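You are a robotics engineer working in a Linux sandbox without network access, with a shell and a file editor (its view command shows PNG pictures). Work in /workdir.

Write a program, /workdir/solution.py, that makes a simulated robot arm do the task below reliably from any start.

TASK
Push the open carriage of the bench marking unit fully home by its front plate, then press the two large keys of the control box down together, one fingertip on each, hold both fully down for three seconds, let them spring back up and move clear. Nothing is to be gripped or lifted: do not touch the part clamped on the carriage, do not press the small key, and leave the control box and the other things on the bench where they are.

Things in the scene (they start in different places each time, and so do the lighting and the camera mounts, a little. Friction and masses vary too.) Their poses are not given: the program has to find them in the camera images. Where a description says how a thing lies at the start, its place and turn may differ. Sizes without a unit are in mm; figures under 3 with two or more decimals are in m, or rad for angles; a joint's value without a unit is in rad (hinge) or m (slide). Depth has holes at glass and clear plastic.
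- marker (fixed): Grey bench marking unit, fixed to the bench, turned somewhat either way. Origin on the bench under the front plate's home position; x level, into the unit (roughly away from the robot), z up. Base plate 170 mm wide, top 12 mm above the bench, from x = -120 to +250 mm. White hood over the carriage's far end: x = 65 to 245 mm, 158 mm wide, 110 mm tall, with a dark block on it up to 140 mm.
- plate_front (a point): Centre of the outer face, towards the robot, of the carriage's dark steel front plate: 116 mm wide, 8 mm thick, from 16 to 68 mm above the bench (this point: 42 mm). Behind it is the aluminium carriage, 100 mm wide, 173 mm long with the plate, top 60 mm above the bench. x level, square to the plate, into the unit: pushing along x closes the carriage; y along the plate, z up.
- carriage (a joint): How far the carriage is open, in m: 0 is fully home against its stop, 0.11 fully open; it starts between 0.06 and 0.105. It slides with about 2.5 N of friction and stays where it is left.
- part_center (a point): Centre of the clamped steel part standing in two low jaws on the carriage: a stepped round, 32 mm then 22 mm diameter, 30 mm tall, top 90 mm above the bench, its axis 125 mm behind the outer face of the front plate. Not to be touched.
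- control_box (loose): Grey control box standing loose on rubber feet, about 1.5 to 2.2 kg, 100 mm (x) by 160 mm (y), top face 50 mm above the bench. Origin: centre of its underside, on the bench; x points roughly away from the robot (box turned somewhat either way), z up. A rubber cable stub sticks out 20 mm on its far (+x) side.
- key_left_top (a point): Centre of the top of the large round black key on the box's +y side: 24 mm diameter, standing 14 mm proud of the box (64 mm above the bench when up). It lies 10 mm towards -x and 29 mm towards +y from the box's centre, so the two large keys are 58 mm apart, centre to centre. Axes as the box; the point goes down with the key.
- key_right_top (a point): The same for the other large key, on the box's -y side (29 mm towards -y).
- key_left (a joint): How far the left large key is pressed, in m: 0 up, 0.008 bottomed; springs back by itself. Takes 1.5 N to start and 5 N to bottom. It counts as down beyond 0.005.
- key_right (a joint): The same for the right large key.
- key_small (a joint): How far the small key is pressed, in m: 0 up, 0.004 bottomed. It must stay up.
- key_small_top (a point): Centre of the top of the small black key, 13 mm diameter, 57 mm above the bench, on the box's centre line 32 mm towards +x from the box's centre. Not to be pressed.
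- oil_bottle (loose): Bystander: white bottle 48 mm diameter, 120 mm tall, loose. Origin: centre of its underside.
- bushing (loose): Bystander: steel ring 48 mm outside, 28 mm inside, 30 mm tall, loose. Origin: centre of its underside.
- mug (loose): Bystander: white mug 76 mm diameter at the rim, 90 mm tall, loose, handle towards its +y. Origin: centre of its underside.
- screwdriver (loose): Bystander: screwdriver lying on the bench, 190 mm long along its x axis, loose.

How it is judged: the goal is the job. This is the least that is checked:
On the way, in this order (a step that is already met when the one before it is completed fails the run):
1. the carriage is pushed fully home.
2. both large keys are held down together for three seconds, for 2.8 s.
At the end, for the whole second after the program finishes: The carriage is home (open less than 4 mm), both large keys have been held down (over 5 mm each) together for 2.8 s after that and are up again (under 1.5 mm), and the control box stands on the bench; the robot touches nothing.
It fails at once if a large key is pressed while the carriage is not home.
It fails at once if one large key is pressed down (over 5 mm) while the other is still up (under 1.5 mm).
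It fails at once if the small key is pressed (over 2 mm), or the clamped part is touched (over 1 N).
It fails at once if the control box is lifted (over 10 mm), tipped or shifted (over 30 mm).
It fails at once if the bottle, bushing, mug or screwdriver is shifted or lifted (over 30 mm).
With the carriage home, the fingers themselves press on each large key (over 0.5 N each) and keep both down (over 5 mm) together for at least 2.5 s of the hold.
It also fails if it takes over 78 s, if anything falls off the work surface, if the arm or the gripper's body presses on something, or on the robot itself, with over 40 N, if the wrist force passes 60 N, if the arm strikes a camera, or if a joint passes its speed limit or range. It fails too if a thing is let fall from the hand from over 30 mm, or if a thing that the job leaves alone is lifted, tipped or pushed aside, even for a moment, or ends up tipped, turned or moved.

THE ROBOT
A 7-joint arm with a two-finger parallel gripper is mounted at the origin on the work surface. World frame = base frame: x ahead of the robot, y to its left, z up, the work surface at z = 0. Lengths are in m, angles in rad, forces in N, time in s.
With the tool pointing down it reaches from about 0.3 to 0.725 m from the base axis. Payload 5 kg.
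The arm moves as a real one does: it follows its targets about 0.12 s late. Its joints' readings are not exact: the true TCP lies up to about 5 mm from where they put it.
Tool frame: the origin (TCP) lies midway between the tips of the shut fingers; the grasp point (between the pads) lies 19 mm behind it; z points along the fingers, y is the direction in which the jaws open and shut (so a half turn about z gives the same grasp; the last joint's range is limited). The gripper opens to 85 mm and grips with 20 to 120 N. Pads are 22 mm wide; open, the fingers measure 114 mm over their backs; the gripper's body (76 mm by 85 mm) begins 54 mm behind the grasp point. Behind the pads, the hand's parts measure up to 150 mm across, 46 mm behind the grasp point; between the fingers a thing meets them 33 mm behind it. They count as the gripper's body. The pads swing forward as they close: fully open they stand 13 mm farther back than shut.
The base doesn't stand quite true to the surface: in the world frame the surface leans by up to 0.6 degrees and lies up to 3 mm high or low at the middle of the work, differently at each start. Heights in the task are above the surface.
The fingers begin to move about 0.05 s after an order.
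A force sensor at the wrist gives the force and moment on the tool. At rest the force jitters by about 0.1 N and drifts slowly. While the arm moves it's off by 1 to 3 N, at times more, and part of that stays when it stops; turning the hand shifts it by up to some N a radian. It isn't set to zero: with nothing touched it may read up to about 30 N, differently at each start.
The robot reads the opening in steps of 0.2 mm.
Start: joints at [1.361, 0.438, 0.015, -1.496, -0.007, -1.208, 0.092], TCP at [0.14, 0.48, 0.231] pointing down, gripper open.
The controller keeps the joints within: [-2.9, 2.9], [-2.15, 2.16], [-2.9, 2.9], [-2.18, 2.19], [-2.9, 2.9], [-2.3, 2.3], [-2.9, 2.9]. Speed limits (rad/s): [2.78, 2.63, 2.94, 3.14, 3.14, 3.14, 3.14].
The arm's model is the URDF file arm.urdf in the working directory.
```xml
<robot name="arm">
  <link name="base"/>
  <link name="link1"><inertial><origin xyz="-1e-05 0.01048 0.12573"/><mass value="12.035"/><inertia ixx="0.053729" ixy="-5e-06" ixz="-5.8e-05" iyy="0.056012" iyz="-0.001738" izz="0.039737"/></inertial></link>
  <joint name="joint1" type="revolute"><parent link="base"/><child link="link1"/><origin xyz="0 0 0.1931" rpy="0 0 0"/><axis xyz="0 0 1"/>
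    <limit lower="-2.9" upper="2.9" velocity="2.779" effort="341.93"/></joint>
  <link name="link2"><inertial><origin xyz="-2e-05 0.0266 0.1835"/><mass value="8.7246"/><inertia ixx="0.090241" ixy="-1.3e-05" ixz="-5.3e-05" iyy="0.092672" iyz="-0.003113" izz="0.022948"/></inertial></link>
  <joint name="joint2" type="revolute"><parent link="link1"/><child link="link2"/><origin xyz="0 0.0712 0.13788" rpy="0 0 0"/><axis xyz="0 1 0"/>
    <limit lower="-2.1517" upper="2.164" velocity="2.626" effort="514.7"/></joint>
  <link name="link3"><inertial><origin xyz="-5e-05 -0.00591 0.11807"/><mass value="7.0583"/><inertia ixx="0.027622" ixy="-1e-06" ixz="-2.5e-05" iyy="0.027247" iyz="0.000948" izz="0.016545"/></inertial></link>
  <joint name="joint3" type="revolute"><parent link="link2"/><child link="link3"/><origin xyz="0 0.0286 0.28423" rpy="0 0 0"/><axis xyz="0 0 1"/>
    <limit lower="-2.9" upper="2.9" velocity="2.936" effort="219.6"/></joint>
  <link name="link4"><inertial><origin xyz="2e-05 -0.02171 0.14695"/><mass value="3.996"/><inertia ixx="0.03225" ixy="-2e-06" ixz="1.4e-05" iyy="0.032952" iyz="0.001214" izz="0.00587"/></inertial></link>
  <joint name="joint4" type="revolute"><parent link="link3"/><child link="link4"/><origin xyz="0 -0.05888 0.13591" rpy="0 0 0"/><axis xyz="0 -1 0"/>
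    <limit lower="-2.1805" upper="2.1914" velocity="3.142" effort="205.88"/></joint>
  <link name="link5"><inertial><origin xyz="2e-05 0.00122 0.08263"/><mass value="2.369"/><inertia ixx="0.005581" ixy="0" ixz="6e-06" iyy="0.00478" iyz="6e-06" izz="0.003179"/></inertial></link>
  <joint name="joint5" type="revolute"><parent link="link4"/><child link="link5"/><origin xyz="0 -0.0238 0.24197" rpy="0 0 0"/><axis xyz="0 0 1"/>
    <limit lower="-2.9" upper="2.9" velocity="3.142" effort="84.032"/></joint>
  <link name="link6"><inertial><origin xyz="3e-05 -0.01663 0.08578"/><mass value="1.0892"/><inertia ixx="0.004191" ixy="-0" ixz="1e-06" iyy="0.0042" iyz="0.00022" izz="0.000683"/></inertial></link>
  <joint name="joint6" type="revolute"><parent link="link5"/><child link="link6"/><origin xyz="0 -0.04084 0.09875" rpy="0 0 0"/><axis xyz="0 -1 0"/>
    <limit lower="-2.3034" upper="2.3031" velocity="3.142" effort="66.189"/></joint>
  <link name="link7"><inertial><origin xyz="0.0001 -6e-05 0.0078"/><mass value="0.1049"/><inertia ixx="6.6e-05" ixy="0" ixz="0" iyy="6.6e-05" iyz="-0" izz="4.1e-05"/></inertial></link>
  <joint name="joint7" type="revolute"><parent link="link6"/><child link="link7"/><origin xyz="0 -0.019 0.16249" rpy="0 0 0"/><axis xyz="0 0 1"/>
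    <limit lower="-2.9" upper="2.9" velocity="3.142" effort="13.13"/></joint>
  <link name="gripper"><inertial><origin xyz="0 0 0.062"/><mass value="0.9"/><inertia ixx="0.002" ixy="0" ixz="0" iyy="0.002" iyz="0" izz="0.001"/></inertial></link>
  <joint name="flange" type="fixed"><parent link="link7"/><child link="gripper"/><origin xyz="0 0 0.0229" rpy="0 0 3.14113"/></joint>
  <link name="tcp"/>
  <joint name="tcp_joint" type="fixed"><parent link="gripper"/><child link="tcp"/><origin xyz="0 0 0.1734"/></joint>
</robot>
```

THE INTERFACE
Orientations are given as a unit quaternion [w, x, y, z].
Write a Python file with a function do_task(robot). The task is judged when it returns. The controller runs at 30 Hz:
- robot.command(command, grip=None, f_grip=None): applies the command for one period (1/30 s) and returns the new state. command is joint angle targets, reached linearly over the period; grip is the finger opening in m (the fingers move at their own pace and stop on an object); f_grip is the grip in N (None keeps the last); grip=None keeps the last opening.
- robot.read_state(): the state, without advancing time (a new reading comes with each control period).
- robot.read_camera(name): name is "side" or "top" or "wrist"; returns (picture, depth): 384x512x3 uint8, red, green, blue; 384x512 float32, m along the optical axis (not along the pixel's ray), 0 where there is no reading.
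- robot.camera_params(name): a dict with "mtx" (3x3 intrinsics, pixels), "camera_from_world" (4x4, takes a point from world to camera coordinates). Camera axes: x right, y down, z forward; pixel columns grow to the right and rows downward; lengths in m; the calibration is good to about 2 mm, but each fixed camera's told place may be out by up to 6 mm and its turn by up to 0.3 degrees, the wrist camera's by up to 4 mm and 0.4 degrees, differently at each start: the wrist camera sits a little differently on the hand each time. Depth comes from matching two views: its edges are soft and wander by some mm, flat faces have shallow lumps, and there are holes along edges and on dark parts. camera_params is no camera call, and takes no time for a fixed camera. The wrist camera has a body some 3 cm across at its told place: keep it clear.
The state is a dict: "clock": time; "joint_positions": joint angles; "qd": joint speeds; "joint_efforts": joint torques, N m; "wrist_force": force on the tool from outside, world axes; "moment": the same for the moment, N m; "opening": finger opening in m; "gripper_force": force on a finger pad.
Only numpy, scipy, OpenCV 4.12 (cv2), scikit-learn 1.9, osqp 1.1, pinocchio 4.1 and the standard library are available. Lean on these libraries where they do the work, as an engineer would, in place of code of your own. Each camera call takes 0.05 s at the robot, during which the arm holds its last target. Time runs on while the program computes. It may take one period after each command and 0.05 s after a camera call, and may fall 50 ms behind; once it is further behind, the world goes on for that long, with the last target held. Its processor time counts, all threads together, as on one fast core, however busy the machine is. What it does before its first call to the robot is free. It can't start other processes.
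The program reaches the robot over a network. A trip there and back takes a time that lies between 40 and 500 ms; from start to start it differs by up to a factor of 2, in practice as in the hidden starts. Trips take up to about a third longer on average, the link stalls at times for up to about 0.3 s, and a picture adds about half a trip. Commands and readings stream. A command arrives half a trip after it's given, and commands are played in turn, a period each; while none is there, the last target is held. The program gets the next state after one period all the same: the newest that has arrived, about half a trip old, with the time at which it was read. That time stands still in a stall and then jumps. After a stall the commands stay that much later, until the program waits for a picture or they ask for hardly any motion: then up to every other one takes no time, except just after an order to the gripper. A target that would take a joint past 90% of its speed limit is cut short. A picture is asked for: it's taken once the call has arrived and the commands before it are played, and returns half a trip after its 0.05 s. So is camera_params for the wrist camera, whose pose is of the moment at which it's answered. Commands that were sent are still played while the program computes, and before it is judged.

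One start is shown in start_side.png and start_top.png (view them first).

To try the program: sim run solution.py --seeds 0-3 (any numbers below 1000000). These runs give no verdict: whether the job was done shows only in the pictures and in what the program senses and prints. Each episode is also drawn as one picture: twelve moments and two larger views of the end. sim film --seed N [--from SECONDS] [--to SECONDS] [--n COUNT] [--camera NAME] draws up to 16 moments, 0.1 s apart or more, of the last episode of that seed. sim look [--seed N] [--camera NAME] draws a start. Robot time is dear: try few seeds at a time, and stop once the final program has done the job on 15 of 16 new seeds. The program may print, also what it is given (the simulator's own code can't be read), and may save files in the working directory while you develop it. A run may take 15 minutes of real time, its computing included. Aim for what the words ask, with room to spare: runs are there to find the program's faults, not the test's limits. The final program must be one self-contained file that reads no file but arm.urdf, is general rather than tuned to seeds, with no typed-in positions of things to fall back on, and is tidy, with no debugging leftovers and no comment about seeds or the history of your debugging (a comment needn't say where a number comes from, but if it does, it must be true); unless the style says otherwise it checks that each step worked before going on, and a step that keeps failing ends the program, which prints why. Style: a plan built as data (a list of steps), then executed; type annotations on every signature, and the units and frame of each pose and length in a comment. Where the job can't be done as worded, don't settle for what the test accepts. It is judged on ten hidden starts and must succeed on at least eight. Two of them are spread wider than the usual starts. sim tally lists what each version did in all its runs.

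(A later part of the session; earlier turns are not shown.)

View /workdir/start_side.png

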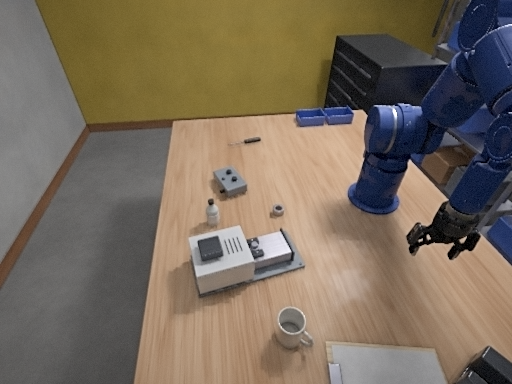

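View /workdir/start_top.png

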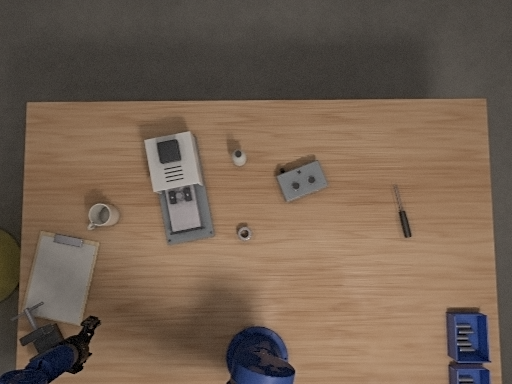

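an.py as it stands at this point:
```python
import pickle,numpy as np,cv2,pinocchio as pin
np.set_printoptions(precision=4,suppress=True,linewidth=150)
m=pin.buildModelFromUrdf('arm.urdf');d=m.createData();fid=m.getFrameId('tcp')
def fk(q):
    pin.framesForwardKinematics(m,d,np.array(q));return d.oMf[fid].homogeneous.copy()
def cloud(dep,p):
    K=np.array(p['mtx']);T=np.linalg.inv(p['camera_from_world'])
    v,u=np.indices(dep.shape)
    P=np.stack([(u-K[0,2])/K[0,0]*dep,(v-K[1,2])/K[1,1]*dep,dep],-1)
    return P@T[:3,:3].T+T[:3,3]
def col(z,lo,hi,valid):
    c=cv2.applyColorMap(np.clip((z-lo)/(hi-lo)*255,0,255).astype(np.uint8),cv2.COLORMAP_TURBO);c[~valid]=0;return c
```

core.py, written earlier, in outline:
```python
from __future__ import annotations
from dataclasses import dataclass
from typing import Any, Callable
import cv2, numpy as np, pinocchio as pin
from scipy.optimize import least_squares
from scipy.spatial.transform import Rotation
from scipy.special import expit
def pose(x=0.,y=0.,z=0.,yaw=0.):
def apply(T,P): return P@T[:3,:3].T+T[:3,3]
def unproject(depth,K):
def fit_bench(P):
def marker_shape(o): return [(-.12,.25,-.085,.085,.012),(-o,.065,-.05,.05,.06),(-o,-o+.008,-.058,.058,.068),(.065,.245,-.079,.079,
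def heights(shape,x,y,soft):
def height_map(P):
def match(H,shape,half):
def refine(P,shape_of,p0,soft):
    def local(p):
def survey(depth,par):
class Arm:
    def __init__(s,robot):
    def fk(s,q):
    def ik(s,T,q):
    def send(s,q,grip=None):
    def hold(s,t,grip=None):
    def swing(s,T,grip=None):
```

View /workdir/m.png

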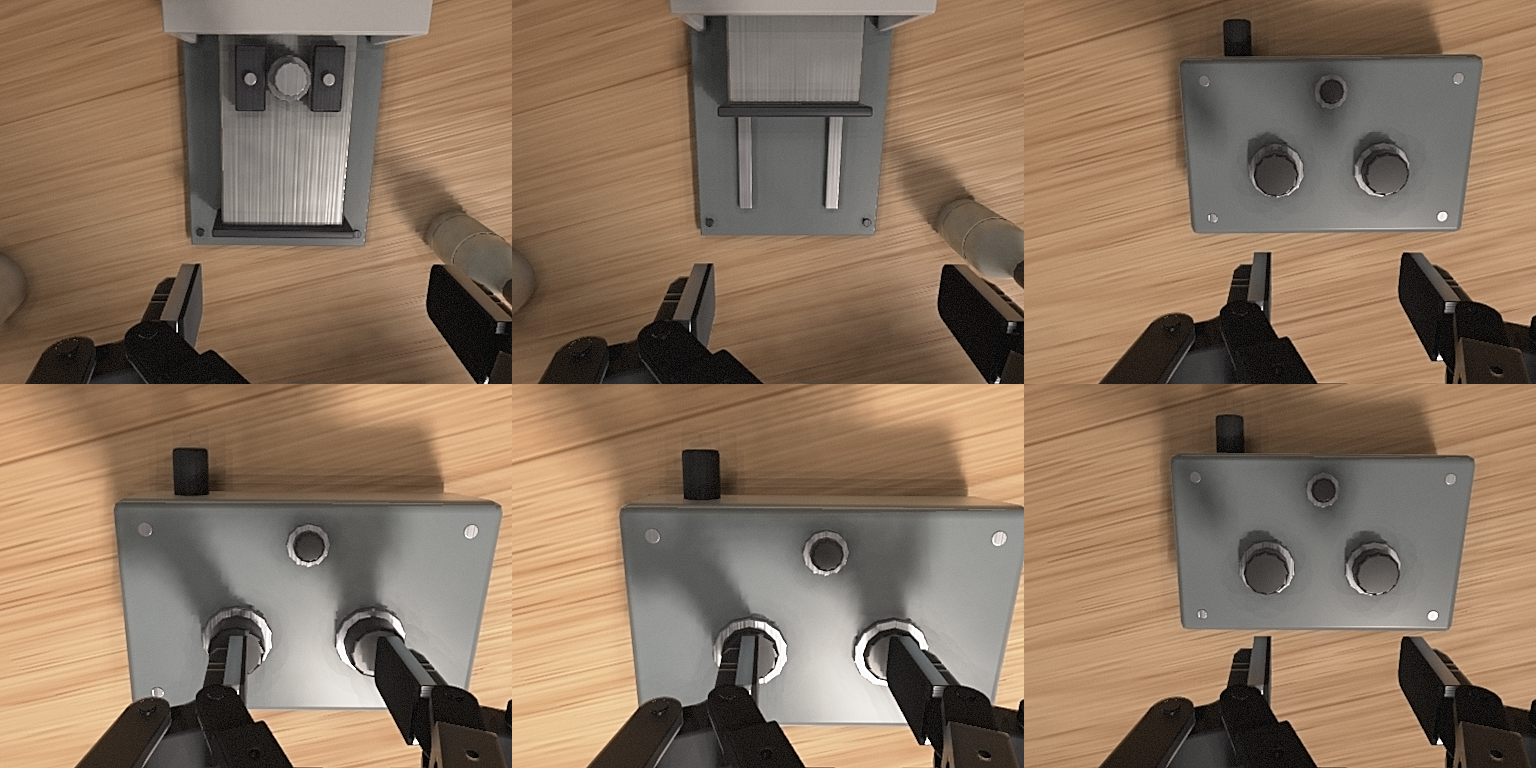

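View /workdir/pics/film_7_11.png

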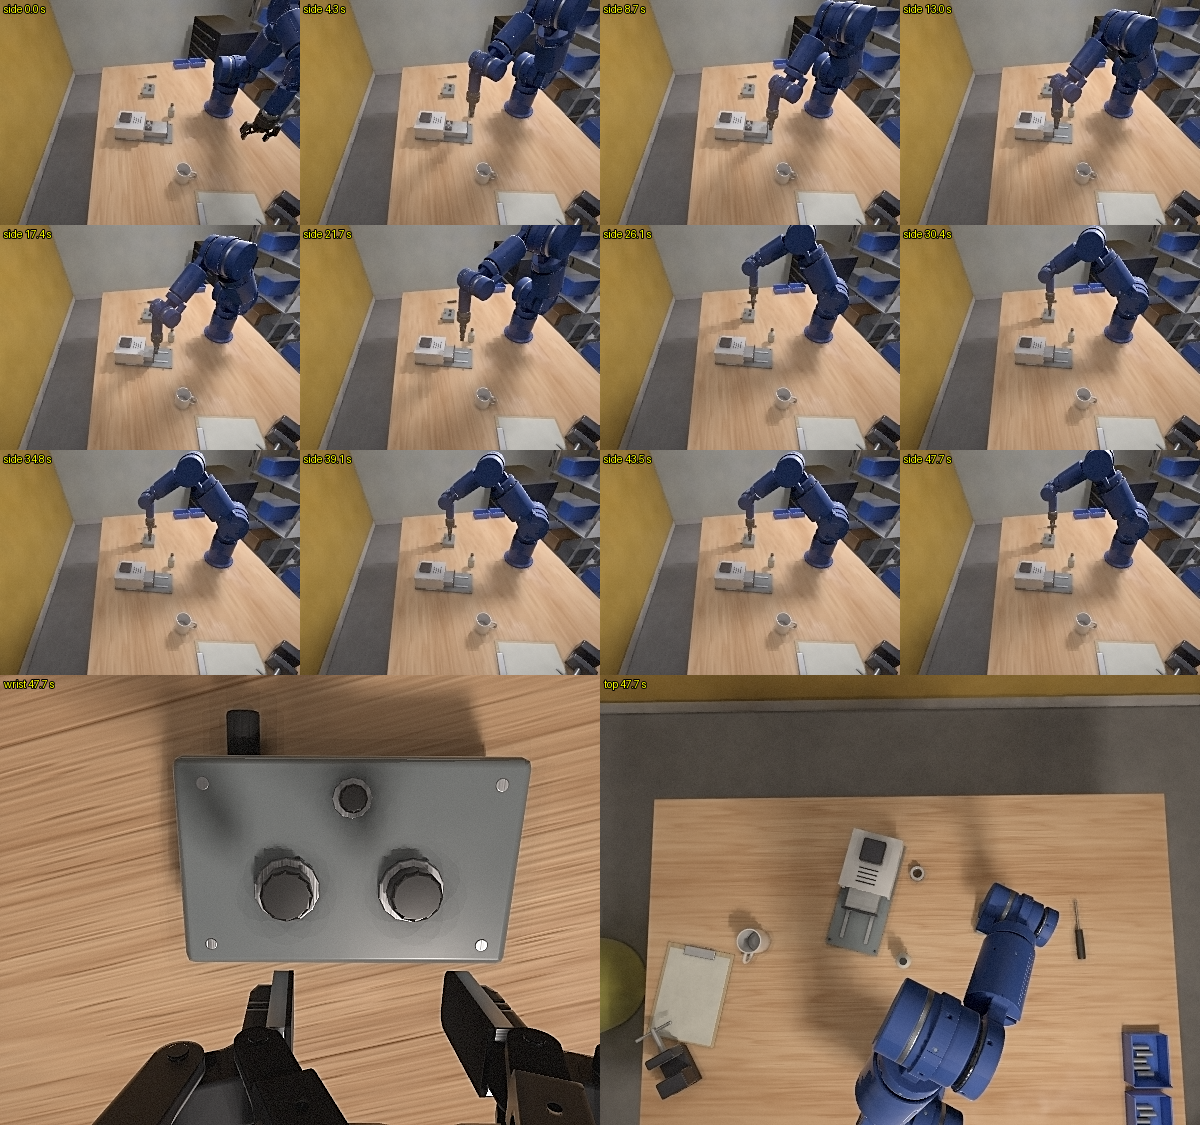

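```bash
cd /workdir; python3 - <<'E'
from an import *
o=pickle.load(open('data/e0.pkl','rb'));log=o['log'];F=o['K'];i0=o['i_press']
W=np.array([np.r_[s['wrist_force']@F[:3,:3],s['moment']@F[:3,:3],s['gripper_force']] for _,s in log[i0:]]);W[:,:6]-=W[:20,:6].mean(0)
S=W[(W[:,6]>1.4)&(W[:,6]<4.9)][:160]
for m_,f_ in((3,1),(4,0)):
    A=np.c_[S[:,f_],S[:,2],np.ones(len(S))];c=np.linalg.lstsq(A,S[:,m_],rcond=None)[0];print(c,np.std(A@c-S[:,m_]))
    # inverse regression (moment is the cleaner signal)
    A=np.c_[S[:,m_],S[:,2],np.ones(len(S))];c=np.linalg.lstsq(A,S[:,f_],rcond=None)[0];print('inv',1/c[0])
from core import *
for k in('hover','down','up'):
    im,dep,p,s=o[k];P=apply(np.linalg.inv(F)@np.linalg.inv(p['camera_from_world']),unproject(dep,p['mtx']))+[.0035,.0006,0]
    top=P[(abs(P[:,2]+.014)<.003)&(abs(P[:,0])<.03)&(abs(P[:,1])<.07)];c=np.linalg.lstsq(np.c_[top[:,:2],np.ones(len(top))],top[:,2],rcond=None)[0]
    for y in(.029,-.029):
        Q=P[(np.hypot(P[:,0],P[:,1]-y)<.009)&(P[:,2]<.002)];h=Q[:,2]-np.c_[Q[:,:2],np.ones(len(Q))]@c;print(k,len(Q),np.percentile(h,[10,30,50,70])*1e3)
E
```

```text
[0.191  0.0018 0.0035] 0.029402290354252646
inv 0.1934346841374039
[-0.1981 -0.0142  0.1235] 0.02679488071241254
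inv -0.20183816704277494
hover 375 [13.343  13.8199 14.2096 14.5626]
hover 545 [13.2965 13.8033 14.0706 14.3914]
down 469 [5.1969 5.6576 6.0065 6.5784]
down 717 [5.3153 5.8867 6.4942 8.7756]
up 907 [13.1392 13.5434 13.9217 14.2323]
up 912 [13.042  13.4551 13.8214 14.1335]
```

```bash
cd /workdir; cat > solution.py <<'E'
"""Push the marking unit's carriage home, then hold both large keys of the control box down.

The top camera finds the unit and the box, the wrist camera measures each from close by, and
the last millimetres of each contact are made slowly, by feel.

Units are m, rad, N and s. A pose is a 4x4 matrix, in the world frame unless said otherwise.
Frames:
  world   the robot's base: x ahead, y left, z up
  tool    origin at the TCP, z along the fingers, y along the jaws, x towards the wrist camera
  marker  origin on the bench under the front plate's home position, x into the unit, z up
  box     origin on the bench under the control box's centre, x away from the robot, z up
  keys    origin on the bench midway between the two large keys, axes as the box
"""
from __future__ import annotations

from dataclasses import dataclass, field
from typing import Any, Callable, Protocol

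import cv2
import numpy as np
import pinocchio as pin
from scipy.cluster.vq import vq
from scipy.optimize import least_squares
from scipy.spatial.transform import Rotation
from scipy.special import expit
from scipy.stats import theilslopes

Array = np.ndarray
State = dict[str, Any]
Block = tuple[float, float, float, float, float]  # x0, x1, y0, y1, top: m, in a thing's own frame

# The robot
PERIOD = 1 / 30  # s
MOVED_JOINTS = [0, 1, 3, 4, 5, 6]  # joint 3 stays put, which keeps the elbow up
ELBOW = 3  # index of joint 4
ELBOW_STRAIGHTEST = -0.25  # rad
SWING_SPEED = 1.1  # rad/s, peak of the fastest joint
TURN_SPEED = 0.6  # rad/s, peak turning of the tool in a straight move
FREE_SPEED = 0.20  # m/s, peak in open space
NEAR_SPEED = 0.07  # m/s, peak close to things
SETTLE_TIME = 0.4  # s from the last target being played until the arm is at rest
BUMP_FORCE = 20.0  # N at the wrist that ends a move
OPEN = 0.085  # m, finger opening
PAD_HALF_WIDTH = 0.011  # m, tool x
PAD_THICKNESS = 0.0065  # m, tool y, at the fingertip
SENSOR_LEVER = 0.193  # m, tool z, from the force sensor to the fingertips on the keys
HAND_DOWN = np.diag([1.0, -1.0, -1.0, 1.0])  # pose of the tool pointing down, in a level frame
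TRAVEL_HEIGHT = 0.22  # m, TCP above the bench: well over everything on it

# The marking unit: m, marker frame
BASE_PLATE: Block = (-0.120, 0.250, -0.085, 0.085, 0.012)
HOOD: Block = (0.065, 0.245, -0.079, 0.079, 0.110)
PLATE_TOP = 0.068
MID_OPENING = 0.083  # middle of the carriage's range of starts
MARKER_VIEW = (-0.025, 0.0, TRAVEL_HEIGHT)  # TCP with the hood's edge and the plate in view
PUSH_HEIGHT = 0.042  # TCP
PUSH_LINES = (0.0, -0.03, 0.03)  # y at which the plate may be pushed, best first
PUSH_STANDOFF = 0.016  # gap between pads and plate on the way down
AMPLE_ROOM = 0.11  # distance from the fingers beyond which a bystander is out of the way
STOP_DOUBT = 0.006  # how far the stop may be from where the camera puts it
HOME_TOLERANCE = 0.003  # largest opening, as seen by the camera, that counts as home
STOP_FORCE = 8.0  # N along x, well over the carriage's friction

# The control box: m, box frame
BOX_BODY: Block = (-0.050, 0.050, -0.080, 0.080, 0.050)
KEY_SPOTS = np.array([[-0.010, 0.029], [-0.010, -0.029]])  # x, y of the left and the right key
KEY_SPACING = 0.058
KEY_RADIUS = 0.012
KEY_TOP = 0.064
BOX_VIEW = (-0.040, 0.0, 0.120)  # TCP with both keys in view past the fingers
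KEY_HOVER = KEY_TOP + 0.005  # z of the TCP at which feeling for the keys begins
KEY_PRELOAD = 1.5  # N to start a key
KEY_BOTTOM_FORCE = 5.0  # N to bottom a key
KEY_RATE = (KEY_BOTTOM_FORCE - KEY_PRELOAD) / 0.008  # N/m
PRESS_FORCE = 8.5  # N per finger at which pressing stops
HELD_FORCE = 6.5  # N per finger that shows a key to be on its stop
HOLD_TIME = 3.0  # s

# The height map of the bench: m, world x and y
MAP_LOW = np.array([0.2, -0.65])
MAP_HIGH = np.array([1.05, 0.65])
MAP_CELL = 0.005
EDGE_SOFTNESS = 0.002


class Robot(Protocol):
    def command(self, command: Array, grip: float | None = None,
                f_grip: float | None = None) -> State: ...

    def read_state(self) -> State: ...

    def read_camera(self, name: str) -> tuple[Array, Array]: ...

    def camera_params(self, name: str) -> dict[str, Array]: ...


class StepError(Exception):
    """A step did not work; the message says why."""


def require(condition: bool, reason: str) -> None:
    if not condition:
        raise StepError(reason)


# ---------------------------------------------------------------------------- geometry

def pose(x: float = 0.0, y: float = 0.0, z: float = 0.0,
         yaw: float = 0.0, pitch: float = 0.0, roll: float = 0.0) -> Array:
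    """A pose in its parent's frame, from m and rad."""
    result = np.eye(4)
    result[:3, :3] = Rotation.from_euler("ZYX", [yaw, pitch, roll]).as_matrix()
    result[:3, 3] = x, y, z
    return result


def shifted(start: Array, offset: Array) -> Array:
    """The pose `start` moved by `offset` (m, world) without turning."""
    return pose(*offset) @ start


def transform(matrix: Array, points: Array) -> Array:
    return points @ matrix[:3, :3].T + matrix[:3, 3]


def in_frame(frame: Array, points: Array) -> Array:
    """Points (m, in the parent frame of `frame`) expressed in `frame`."""
    return (points - frame[:3, 3]) @ frame[:3, :3]


def over(block: Block, points: Array, margin: float) -> Array:
    """Which points (m, the block's frame) lie over the block grown by `margin` (m)."""
    x0, x1, y0, y1, _ = block
    x, y = points[:, 0], points[:, 1]
    return (x > x0 - margin) & (x < x1 + margin) & (y > y0 - margin) & (y < y1 + margin)


def thinned(points: Array, count: int) -> Array:
    return points[::max(1, len(points) // count)]


def smooth_ramp(duration: float) -> Array:
    """Minimum-jerk progress from 0 to 1, a value per period; its peak rate is 1.875 / duration."""
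    steps = int(np.ceil(max(duration, 0.5) / PERIOD))
    u = np.arange(1, steps + 1) / steps
    return u ** 3 * (10 - 15 * u + 6 * u ** 2)


# ---------------------------------------------------------------------------- the arm

class Arm:
    """Kinematics, streamed motion and force sensing."""

    def __init__(self, robot: Robot) -> None:
        self.robot = robot
        self.model = pin.buildModelFromUrdf("arm.urdf")
        self.data = self.model.createData()
        self.tcp = self.model.getFrameId("tcp")
        self.state = robot.read_state()
        self.joints = np.array(self.state["joint_positions"])  # rad, the last target
        self.tare = self.raw_wrench()  # N and N m, world axes

    def forward(self, joints: Array) -> Array:
        """Tool pose (world) for joint angles (rad)."""
        pin.framesForwardKinematics(self.model, self.data, np.asarray(joints))
        return self.data.oMf[self.tcp].homogeneous.copy()

    def inverse(self, target: Array, margin: float = 0.015) -> Array:
        """Joint angles (rad) for a tool pose (world), at least `margin` (rad) inside their range."""
        joints = self.joints.copy()
        for _ in range(60):
            error = pin.log6(pin.SE3(np.linalg.inv(self.forward(joints)) @ target)).vector
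            if np.linalg.norm(error) < 1e-6:
                break
            jacobian = pin.computeFrameJacobian(self.model, self.data, joints, self.tcp)
            change = np.linalg.lstsq(jacobian[:, MOVED_JOINTS], error, rcond=None)[0]
            joints[MOVED_JOINTS] += change * min(1.0, 0.2 / np.abs(change).max())
        require(np.linalg.norm(error) < 1e-6
                and joints[ELBOW] < ELBOW_STRAIGHTEST - margin
                and np.all(joints > self.model.lowerPositionLimit + margin)
                and np.all(joints < self.model.upperPositionLimit - margin),
                f"the point {np.round(target[:3, 3], 3)} m is out of reach")
        return joints

    def reachable(self, frame: Array, point: tuple[float, float, float]) -> Array:
        """Tool pose (world) pointing down at `point` (m, in `frame`), leant only if reach needs it."""
        for lean in np.radians([0, 4, -4, 8, -8, 12, -12]):
            target = frame @ pose(*point, pitch=lean) @ HAND_DOWN
            try:
                self.inverse(target, margin=0.06)
            except StepError:
                continue
            return target
        raise StepError(f"the point {np.round(target[:3, 3], 3)} m is out of reach")

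    def target_pose(self) -> Array:
        """The tool pose (world) last asked for."""
        return self.forward(self.joints)

    def sensed_pose(self) -> Array:
        """The tool pose (world) by the newest joint readings."""
        return self.forward(self.state["joint_positions"])

    def raw_wrench(self) -> Array:
        return np.concatenate([self.state["wrist_force"], self.state["moment"]])

    def force(self) -> Array:
        """Force on the tool (N, world axes) since the last tare."""
        return (self.raw_wrench() - self.tare)[:3]

    def pad_force(self) -> float:
        """Mean force on a finger pad (N)."""
        return float(self.state["gripper_force"])

    def send(self, joints: Array, grip: float | None = None, limit: float = np.inf) -> None:
        """Play one period; fail if the wrist feels more than `limit` (N)."""
        self.joints = joints
        self.state = self.robot.command(joints, grip=grip)
        felt = np.linalg.norm(self.force())
        require(felt < limit, f"the hand met an unexpected force of {felt:.0f} N")

    def settle(self) -> Array:
        """Come to rest and return the mean wrench there (N and N m, world axes, not tared)."""
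        self.robot.camera_params("wrist")  # answers only once all commands sent have been played
        rested = self.robot.read_state()["clock"] + SETTLE_TIME
        readings = []
        while self.state["clock"] < rested or len(readings) < 5:
            self.send(self.joints)
            readings.append(self.raw_wrench())
        return np.mean(readings[-5:], axis=0)

    def swing(self, target: Array, grip: float | None = None) -> None:
        """Move in joint space to a tool pose (world)."""
        start, change = self.joints, self.inverse(target) - self.joints
        for share in smooth_ramp(1.875 * np.abs(change).max() / SWING_SPEED):
            self.send(start + share * change, grip)

    def move(self, target: Array, speed: float, grip: float | None = None,
             limit: float = BUMP_FORCE) -> None:
        """Move in a straight line to a tool pose (world), at up to `speed` (m/s)."""
        start = self.target_pose()
        offset = target[:3, 3] - start[:3, 3]
        turn = pin.log3(start[:3, :3].T @ target[:3, :3])
        duration = 1.875 * max(np.linalg.norm(offset) / speed, np.linalg.norm(turn) / TURN_SPEED)
        for share in smooth_ramp(duration):
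            waypoint = shifted(start, share * offset)
            waypoint[:3, :3] = start[:3, :3] @ pin.exp3(share * turn)
            self.send(self.inverse(waypoint), grip, limit)

    def creep(self, offset: Array, speed: float, arrived: Callable[[], bool]) -> bool:
        """Move by up to `offset` (m, world) at `speed` (m/s) until `arrived`; say if it did.

        The speed must be low enough for the travel during the link's delay to be harmless.
        """
        start, share = self.target_pose(), 0.0
        while share < 1.0:
            if arrived():
                return True
            clock = self.state["clock"]
            self.send(self.inverse(shifted(start, share * offset)), limit=2 * BUMP_FORCE)
            if self.state["clock"] > clock:  # no advance while the link is stalled
                share += speed * PERIOD / np.linalg.norm(offset)
        self.settle()
        return arrived()


# ---------------------------------------------------------------------------- seeing

def depth_points(robot: Robot, camera: str, intrinsics: Array) -> Array:
    """Take a picture and return its points (m, camera frame)."""
    depth = robot.read_camera(camera)[1]
    rows, columns = np.nonzero(depth > 0)
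    rays = np.column_stack([columns, rows, np.ones(len(rows))]) @ np.linalg.inv(intrinsics).T
    return rays * depth[rows, columns, None]


def seat_on_bench(frame: Array, cloud: Array) -> Array:
    """Raise and tilt a nearly level frame (world) to lie on the bench seen in `cloud` (m, world)."""
    local = in_frame(frame, cloud)
    low = thinned(local[np.abs(local[:, 2]) < 0.025], 4000)
    require(len(low) > 1000, "the bench is not in view")

    def misfit(plane: Array) -> Array:
        return low[:, :2] @ plane[:2] + plane[2] - low[:, 2]

    slope_x, slope_y, height = least_squares(
        misfit, [0.0, 0.0, np.median(low[:, 2])], loss="cauchy", f_scale=0.002).x
    return frame @ pose(z=height, pitch=-np.arctan(slope_x), roll=np.arctan(slope_y))


def shape_heights(shape: list[Block], points: Array) -> Array:
    """Height (m) of a soft-edged stack of blocks, lowest first, at points (m, its own frame)."""
    x, y = points[:, 0], points[:, 1]
    heights = np.zeros(len(points))
    for x0, x1, y0, y1, top in shape:
        inside = np.minimum.reduce([x - x0, x1 - x, y - y0, y1 - y])
        heights += expit(inside / EDGE_SOFTNESS) * (top - heights)
    return heights


def search_shape(shape: list[Block], points: Array) -> Array:
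    """Best x, y (m) and yaw (rad) of a shape in the height map of points (m, world on the bench)."""
    size = np.ceil((MAP_HIGH - MAP_LOW) / MAP_CELL).astype(int) + 1
    cells = np.rint((points[:, :2] - MAP_LOW) / MAP_CELL).astype(int)
    seen = np.zeros(size, np.float32)
    np.maximum.at(seen, tuple(np.clip(cells, 0, size - 1).T), points[:, 2])
    half = int((np.abs(np.array(shape)[:, :4]).max() + 0.035) / MAP_CELL)
    seen = np.pad(cv2.medianBlur(seen, 3), half)
    grid = np.mgrid[-half:half + 1, -half:half + 1, 0:1].reshape(3, -1).T * MAP_CELL
    candidates = []
    for yaw in np.radians(np.arange(-75, 76, 5)):
        template = shape_heights(shape, in_frame(pose(yaw=yaw), grid))
        template = template.reshape(2 * half + 1, -1).astype(np.float32)
        mask = cv2.dilate((template > 0.006).astype(np.float32), np.ones((7, 7)))
        cost = cv2.matchTemplate(seen, template, cv2.TM_SQDIFF, mask=mask) / mask.sum()
        cell = np.unravel_index(cost.argmin(), cost.shape)
        candidates.append((cost[cell], *(MAP_LOW + MAP_CELL * np.array(cell)), yaw))
    return np.array(min(candidates)[1:])


def find_shape(name: str, shape: list[Block], points: Array) -> Array:
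    """Pose of a shape whose first block is its footprint; pose and points (m): world on the bench."""
    def placed(place: Array) -> Array:
        return pose(place[0], place[1], yaw=place[2])

    def misfit(place: Array) -> Array:
        return shape_heights(shape, in_frame(placed(place), near)) - near[:, 2]

    guess = search_shape(shape, points)
    near = points[over(shape[0], in_frame(placed(guess), points), 0.02)]
    require(len(near) > 300, f"the {name} was not found")
    fit = least_squares(misfit, guess, loss="soft_l1", f_scale=0.005, x_scale="jac", max_nfev=20)
    require(np.median(np.abs(fit.fun)) < 0.008, f"the {name} was not found")
    return placed(fit.x)


def front_edge(name: str, points: Array, top: float, half_width: float) -> tuple[float, float]:
    """The near edge of the level face at height `top`: its x at y = 0 (m) and its slope dx/dy.

    Points and lengths: m, marker frame.
    """
    face = points[np.abs(points[:, 2] - top) < 0.0035]
    centres = np.arange(-half_width, half_width + 0.001, 0.008)
    strips = [(y, face[np.abs(face[:, 1] - y) < 0.004, 0]) for y in centres]
    edge = np.array([(y, np.sort(x)[2]) for y, x in strips if len(x) >= 10])
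    require(len(edge) > len(centres) / 2, f"the {name} is not in view")
    slope, x, *_ = theilslopes(edge[:, 1], edge[:, 0], method="joint")
    return x, slope


def key_tops(points: Array) -> Array:
    """Centres of the tops of the left and the right large key; points and result: m, box frame."""
    tops = points[over(BOX_BODY, points, 0.0) & (np.abs(points[:, 2] - KEY_TOP) < 0.004)]
    require(len(tops) > 400, "the large keys are not seen standing up")
    nearest, distance = vq(tops[:, :2], KEY_SPOTS)
    centres = []
    for side in (0, 1):
        top = tops[(nearest == side) & (distance < 3 * KEY_RADIUS)]
        require(len(top) > 200, "one of the large keys is not seen standing up")
        top = top[np.linalg.norm(top - np.median(top, axis=0), axis=1) < 1.3 * KEY_RADIUS]
        radii = 2 * top[:, :2].std(axis=0)
        require(np.all(np.abs(radii - KEY_RADIUS) < 0.003), "a large key is partly hidden")
        centres.append([*top[:, :2].mean(axis=0), np.median(top[:, 2])])
    left, right = np.array(centres)
    require(abs(np.linalg.norm(left - right) - KEY_SPACING) < 0.003,
            "the large keys are not the right distance apart")
    return np.array([left, right])


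# ---------------------------------------------------------------------------- the job

@dataclass
class Job:
    """What has been found out so far."""

    arm: Arm
    intrinsics: Array = field(init=False)  # wrist camera, pixels
    mount: Array = field(init=False)  # pose of the wrist camera, tool frame
    bystanders: Array = field(init=False)  # points of tall things beside the marker: m, world
    marker: Array = field(init=False)  # pose, world
    opening: float = field(init=False)  # m, of the carriage
    box: Array = field(init=False)  # pose, world
    keys: Array = field(init=False)  # pose, world
    sprung: Array = field(init=False)  # wrench with both keys just off their stops: N, N m, world

    def look(self) -> Array:
        """Come to rest, tare the force sensor and return what the wrist camera sees (m, world)."""
        self.arm.tare = self.arm.settle()
        points = depth_points(self.arm.robot, "wrist", self.intrinsics)
        return transform(self.arm.sensed_pose() @ self.mount, points)

    def travel(self, frame: Array, point: tuple[float, float, float], grip: float) -> None:
        """Go over everything on the bench to put the TCP at `point` (m, in `frame`)."""
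        self.arm.swing(self.arm.reachable(frame, (*point[:2], TRAVEL_HEIGHT)), grip)
        if point[2] < TRAVEL_HEIGHT:
            self.arm.move(self.arm.reachable(frame, point), FREE_SPEED)

    def rise(self, frame: Array) -> None:
        """Go straight up to travel height, square to `frame` (world)."""
        x, y, _ = in_frame(frame, self.arm.target_pose()[:3, 3])
        self.arm.move(self.arm.reachable(frame, (x, y, TRAVEL_HEIGHT)), FREE_SPEED, limit=np.inf)


def survey_bench(job: Job) -> None:
    robot = job.arm.robot
    params = robot.camera_params("top")
    cloud = transform(np.linalg.inv(params["camera_from_world"]),
                      depth_points(robot, "top", params["mtx"]))
    cloud = cloud[np.all((cloud[:, :2] > MAP_LOW) & (cloud[:, :2] < MAP_HIGH), axis=1)
                  & (cloud[:, 2] > -0.03)]
    bench = seat_on_bench(np.eye(4), cloud)
    carriage = (-MID_OPENING, HOOD[0], -0.05, 0.05, 0.06)  # m, marker frame
    job.marker = bench @ find_shape("marker", [BASE_PLATE, carriage, HOOD], in_frame(bench, cloud))
    cloud = cloud[~over(BASE_PLATE, in_frame(job.marker, cloud), 0.012)]
    points = in_frame(bench, cloud)
    job.box = bench @ find_shape("control box", [BOX_BODY], points)
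    job.bystanders = cloud[points[:, 2] > PUSH_HEIGHT - 0.02]


def calibrate_wrist_camera(job: Job) -> None:
    """Correct the camera's told place on the hand, across the fingers, from the open pads."""
    arm = job.arm
    params = arm.robot.camera_params("wrist")
    job.intrinsics = np.asarray(params["mtx"])
    told = np.linalg.inv(np.asarray(params["camera_from_world"]) @ arm.sensed_pose())
    points = transform(told, depth_points(arm.robot, "wrist", job.intrinsics))  # m, tool frame
    x, y, z = points.T
    pads = points[(np.abs(z + 0.032) < 0.010) & (np.abs(np.abs(y) - OPEN / 2) < 0.012)
                  & (np.abs(x) < 0.02)]
    require(len(pads) > 500, "the finger pads are not in view")
    rim = np.percentile(pads[:, 0], 90)  # m, tool x of the pads' sides that face the camera
    faces = pads[np.abs(pads[:, 0] - rim + PAD_HALF_WIDTH) < 0.006, 1]  # m, tool y of inner faces
    require(min(np.sum(faces < 0), np.sum(faces > 0)) > 30, "one finger pad is not in view")
    low, high = np.percentile(faces[faces < 0], 75), np.percentile(faces[faces > 0], 25)
    error = np.array([rim - PAD_HALF_WIDTH, (low + high) / 2, 0.0])  # m, tool frame
    require(abs(high - low - arm.state["opening"]) < 0.003 and np.linalg.norm(error) < 0.008,
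            "the finger pads are not seen where they should be")
    job.mount = shifted(told, -error)


def measure_carriage(job: Job) -> None:
    """Refine the marker's pose on the hood's front edge and measure how far the carriage is open."""
    job.travel(job.marker, MARKER_VIEW, OPEN)
    cloud = job.look()
    marker = seat_on_bench(job.marker, cloud)
    points = in_frame(marker, cloud)
    hood = points[over(HOOD, points, 0.025) & (np.abs(points[:, 2] - HOOD[4]) < 0.0035)]
    x, slope = front_edge("hood", hood, HOOD[4], 0.056)
    y = np.percentile(hood[:, 1], [3, 97]).mean()
    marker = marker @ pose(x + slope * y, y, yaw=-np.arctan(slope)) @ pose(-HOOD[0])
    points = in_frame(marker, cloud)
    x, _ = front_edge("front plate", points[over(BASE_PLATE, points, 0.0)], PLATE_TOP, 0.048)
    require(-0.115 < x < STOP_DOUBT, "the front plate is not seen within its travel")
    job.marker, job.opening = marker, -x
    print(f"  the carriage is open {1000 * job.opening:.1f} mm")


def push_to_stop(job: Job) -> None:
    """Put the shut fingers down before the plate and push it in until the stop is felt."""
    arm, inward = job.arm, job.marker[:3, 0]
    start = -job.opening - PAD_HALF_WIDTH - PUSH_STANDOFF  # m, marker x of the TCP
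    others = in_frame(job.marker, job.bystanders)[:, :2]
    room = [np.linalg.norm(others - (start, y), axis=1).min(initial=AMPLE_ROOM) for y in PUSH_LINES]
    line = PUSH_LINES[int(np.argmax(room))]  # m, marker y

    def against_stop() -> bool:
        return -arm.force() @ inward > STOP_FORCE

    before_plate = arm.reachable(job.marker, (start, line, PUSH_HEIGHT))
    above = shifted(before_plate, (TRAVEL_HEIGHT - PUSH_HEIGHT) * job.marker[:3, 2])
    arm.move(above, FREE_SPEED, grip=0.0)
    arm.move(before_plate, 2 * NEAR_SPEED)
    arm.tare = arm.settle()
    require(arm.state["opening"] < 0.005, "the fingers did not shut")
    nearly_home = job.marker @ pose(-PAD_HALF_WIDTH - STOP_DOUBT, line, PUSH_HEIGHT) @ HAND_DOWN
    arm.move(nearly_home, NEAR_SPEED)
    require(arm.creep(2 * STOP_DOUBT * inward, 0.0012, against_stop),
            "the carriage's stop was not felt")
    arm.settle()
    x = in_frame(job.marker, arm.sensed_pose()[:3, 3])[0] + PAD_HALF_WIDTH
    print(f"  the stop was met with {-arm.force() @ inward:.0f} N, "
          f"{1000 * x:+.1f} mm from where the camera put it")


def leave_plate(job: Job) -> None:
    arm = job.arm
    arm.move(shifted(arm.target_pose(), -0.012 * job.marker[:3, 0]), NEAR_SPEED, limit=np.inf)
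    job.rise(job.marker)


def check_carriage_home(job: Job) -> None:
    measure_carriage(job)
    require(job.opening < HOME_TOLERANCE, "the carriage is not home")


def measure_keys(job: Job) -> None:
    job.travel(job.box, BOX_VIEW, KEY_SPACING - PAD_THICKNESS)
    cloud = job.look()
    box = seat_on_bench(job.box, cloud)
    left, right = key_tops(in_frame(box, cloud))
    x, y, _ = (left + right) / 2
    job.keys = box @ pose(x, y, yaw=np.arctan2(right[0] - left[0], left[1] - right[1]))
    job.box = job.keys @ pose(-KEY_SPOTS[0, 0])


def take_up_keys(job: Job) -> None:
    """Touch the keys, make sure that both springs are felt, and press to just short of the stops."""
    arm, down = job.arm, -job.keys[:3, 2]
    trial_depth, sprung_depth = 0.0025, 0.007  # m of key travel

    def touching() -> bool:
        return arm.pad_force() > 0.3

    def height() -> float:
        return in_frame(job.keys, arm.sensed_pose()[:3, 3])[2]  # m, keys z of the TCP

    def lower_to(z: float) -> Array:
        arm.move(job.keys @ pose(z=z) @ HAND_DOWN, 0.008)
        return arm.settle()

    require(abs(arm.state["opening"] + PAD_THICKNESS - KEY_SPACING) < 0.002,
            "the fingers are not as far apart as the keys")
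    arm.move(job.keys @ pose(z=KEY_HOVER + 0.012) @ HAND_DOWN, NEAR_SPEED)
    arm.move(job.keys @ pose(z=KEY_HOVER) @ HAND_DOWN, NEAR_SPEED / 2)
    arm.settle()
    require(not touching(), "the fingers touched something above the keys")
    require(arm.creep(0.016 * down, 0.003, touching), "the keys were not felt")
    touched = height()
    lower_to(touched - trial_depth)
    expected = KEY_PRELOAD + KEY_RATE * (touched - height())
    require(0.75 * expected < arm.pad_force() < KEY_BOTTOM_FORCE,
            f"the fingers feel {arm.pad_force():.1f} N each where two keys give {expected:.1f} N")
    depth = (arm.pad_force() - KEY_PRELOAD) / KEY_RATE
    job.sprung = lower_to(height() - (sprung_depth - depth))
    require(abs(arm.pad_force() - KEY_PRELOAD - KEY_RATE * sprung_depth) < 1.0,
            "the keys did not give way as they should")


def finger_loads(job: Job) -> tuple[float, float]:
    """Come to rest and return the forces (N) on the left and the right key.

    The two springs push alike until a key is on its stop, so any moment gained since then,
    beyond that of sideways friction, is the difference between the fingers.
    """
    force, moment = (job.arm.settle() - job.sprung).reshape(2, 3) @ job.keys[:3, :3]
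    excess = (moment[0] - SENSOR_LEVER * force[1]) / KEY_SPACING
    return job.arm.pad_force() + excess, job.arm.pad_force() - excess


def bottom_keys(job: Job) -> None:
    """Press on until each key is on its stop, rolling the hand towards the lighter finger."""
    arm = job.arm

    def firm() -> bool:
        return arm.pad_force() > PRESS_FORCE

    for _ in range(6):
        require(arm.creep(-0.004 * job.keys[:3, 2], 0.0006, firm), "the keys did not bottom")
        left, right = finger_loads(job)
        print(f"  the keys bear {left:.1f} N (left) and {right:.1f} N (right)")
        if min(left, right) > HELD_FORCE:
            return
        arm.move(arm.target_pose() @ pose(roll=np.sign(right - left) * -0.003), NEAR_SPEED,
                 limit=2 * BUMP_FORCE)
        arm.settle()
    raise StepError("one key stays short of its stop")


def hold_keys(job: Job) -> None:
    arm = job.arm
    end = arm.state["clock"] + HOLD_TIME
    while arm.state["clock"] < end:
        arm.send(arm.joints, limit=2.5 * BUMP_FORCE)
        require(arm.pad_force() > HELD_FORCE, "the pressure on the keys fell off during the hold")


def leave_keys(job: Job) -> None:
    arm = job.arm
    arm.move(shifted(arm.target_pose(), 0.025 * job.box[:3, 2]), NEAR_SPEED / 2, limit=np.inf)


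def check_keys_up(job: Job) -> None:
    job.arm.move(job.arm.reachable(job.box, BOX_VIEW), NEAR_SPEED, limit=np.inf)
    cloud = job.look()
    tops = key_tops(in_frame(seat_on_bench(job.box, cloud), cloud))
    pressed = KEY_TOP - tops[:, 2].min()
    moved = np.linalg.norm(tops[:, :2] - KEY_SPOTS, axis=1).max()
    print(f"  the keys are within {1000 * abs(pressed):.1f} mm of up "
          f"and {1000 * moved:.1f} mm of where they were")
    require(pressed < 0.0015, "a key has not sprung back")
    require(moved < 0.006, "the control box has moved")


def move_clear(job: Job) -> None:
    job.rise(job.box)


def check_hand_free(job: Job) -> None:
    job.arm.settle()
    height = in_frame(job.box, job.arm.sensed_pose()[:3, 3])[2]
    require(height > TRAVEL_HEIGHT - 0.01 and job.arm.pad_force() < 0.3, "the hand is not clear")


# ---------------------------------------------------------------------------- the plan

Action = Callable[[Job], None]


@dataclass(frozen=True)
class Step:
    """Actions that each raise StepError unless they worked."""

    name: str
    actions: tuple[Action, ...]
    recovery: tuple[Action, ...] = ()  # gets the hand out of contact after a failed try
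    tries: int = 3


PLAN: list[Step] = [
    Step("find the marker and the control box", (survey_bench,)),
    Step("calibrate the wrist camera", (calibrate_wrist_camera,)),
    Step("push the carriage home",
         (measure_carriage, push_to_stop, leave_plate, check_carriage_home),
         recovery=(leave_plate,)),
    Step("hold both large keys down",
         (measure_keys, take_up_keys, bottom_keys, hold_keys),
         recovery=(leave_keys, move_clear)),
    Step("let the keys spring back", (leave_keys, check_keys_up), tries=2),
    Step("move clear", (move_clear, check_hand_free), tries=2),
]


def run_step(step: Step, job: Job) -> None:
    for attempt in range(1, step.tries + 1):
        print(f"{job.arm.state['clock']:5.1f} s: {step.name}")
        try:
            for action in step.actions:
                action(job)
            return
        except StepError as error:
            print(f"  try {attempt} of {step.tries} failed: {error}")
            for action in step.recovery:
                action(job)
            if attempt == step.tries:
                raise


def do_task(robot: Robot) -> None:
    job = Job(Arm(robot))
    for step in PLAN:
        try:
            run_step(step, job)
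        except StepError as error:
            print(f"STOPPED: could not {step.name}: {error}")
            return
    print(f"{job.arm.state['clock']:5.1f} s: done")
E
cat > off.py <<'E'
import pickle,time,numpy as np,solution as S
np.set_printoptions(precision=4,suppress=True,linewidth=150)
class Fake:
    def __init__(s): s.st=None;s.pics={}
    def read_state(s): return s.st
    def read_camera(s,n): return s.pics[n][:2]
    def camera_params(s,n): return s.pics[n][2]
    def command(s,q,grip=None): s.st=dict(s.st,clock=s.st['clock']+1/30);return s.st
def yaw(T): return np.r_[T[:3,3],np.arctan2(T[1,0],T[0,0]),T[:2,2]]
S.Job.travel=lambda *a:None
for f in ['p0','p1','p2','p3','g0','g1']:
    o=pickle.load(open(f'data/{f}.pkl','rb'));r=Fake();r.pics['top']=o['top']
    r.pics['wrist']=o.get('wrist') or o['start'];r.st=o.get('s') or o['start'][3]
    j=S.Job(S.Arm(r));t=time.process_time();S.survey_bench(j);print(f,yaw(j.marker),yaw(j.box),round(time.process_time()-t,2));S.calibrate_wrist_camera(j);print(j.mount[:3,3])
    if 'marker' in o:
        r.pics['wrist']=o['marker'];r.st=o['marker'][3];S.measure_carriage(j);print(yaw(j.marker))
        r.pics['wrist']=o['box2'];r.st=o['box2'][3];S.measure_keys(j);print(yaw(j.box))
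o=pickle.load(open('data/e0.pkl','rb'));r.pics['wrist']=o['marker'];r.st=o['marker'][3];j.arm.state=r.st;S.calibrate_wrist_camera(j);j.marker=o['M']
for k in('marker','home'):
    r.pics['wrist']=o[k];r.st=o[k][3];S.measure_carriage(j);print(yaw(j.marker),yaw(o['M']))
# roll sign: which fingertip goes down for roll=-0.003 ?
T=S.HAND_DOWN@S.pose(roll=-.003);print('left tip dz',S.transform(T,np.array([[0,-.029,0]])))
E
python3 off.py
```

```text
p0 [ 0.4743 -0.2212 -0.0047  0.487   0.0104 -0.0048] [ 0.5838  0.2917 -0.0033 -0.432   0.0104 -0.0048] 4.97
[ 0.0747 -0.0199 -0.1415]
p1 [ 0.5457  0.2211  0.0039 -0.1632 -0.0043 -0.008 ] [ 0.6382 -0.1327  0.0014 -0.2068 -0.0043 -0.008 ] 3.68
[ 0.0762 -0.0232 -0.1415]
p2 [ 0.5036 -0.2072  0.004   0.2903 -0.0088  0.0002] [ 0.4796  0.2887  0.0037 -0.0251 -0.0088  0.0002] 3.78
[ 0.0728 -0.0227 -0.1415]
p3 [ 0.6118  0.2811  0.0023 -0.2231  0.0084  0.0023] [ 0.6046 -0.3093  0.0038 -0.0672  0.0084  0.0023] 3.57
[ 0.0725 -0.0227 -0.1415]
g0 [ 0.5427  0.2613 -0.0034 -0.5565  0.0012 -0.0103] [ 0.5268 -0.3388 -0.0095 -0.6694  0.0012 -0.0103] 3.37
[ 0.0727 -0.0192 -0.1415]
  the carriage is open 94.4 mm
[ 0.5478  0.2522  0.     -0.5564 -0.0062 -0.0085]
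[ 0.5294 -0.3483 -0.0043 -0.6592  0.0025 -0.0036]
g1 [ 0.5178 -0.1698 -0.0047  0.4964 -0.0023  0.0042] [ 0.5324  0.1592 -0.006  -0.1499 -0.0023  0.0042] 2.88
[ 0.0749 -0.0235 -0.1415]
  the carriage is open 59.8 mm
[ 0.5191 -0.1803  0.0015  0.4789 -0.0058  0.0109]
[ 0.5382  0.1474  0.0005 -0.1242 -0.0131  0.0069]
  the carriage is open 86.0 mm
[ 0.5387  0.1484 -0.0052 -0.2687 -0.0086  0.0143] [ 0.539   0.1478 -0.0053 -0.2688 -0.0083  0.0141]
  the carriage is open -0.3 mm
[ 0.5389  0.1488 -0.005  -0.2705 -0.0088  0.014 ] [ 0.539   0.1478 -0.0053 -0.2688 -0.0083  0.0141]
left tip dz [[ 0.      0.029  -0.0001]]
```

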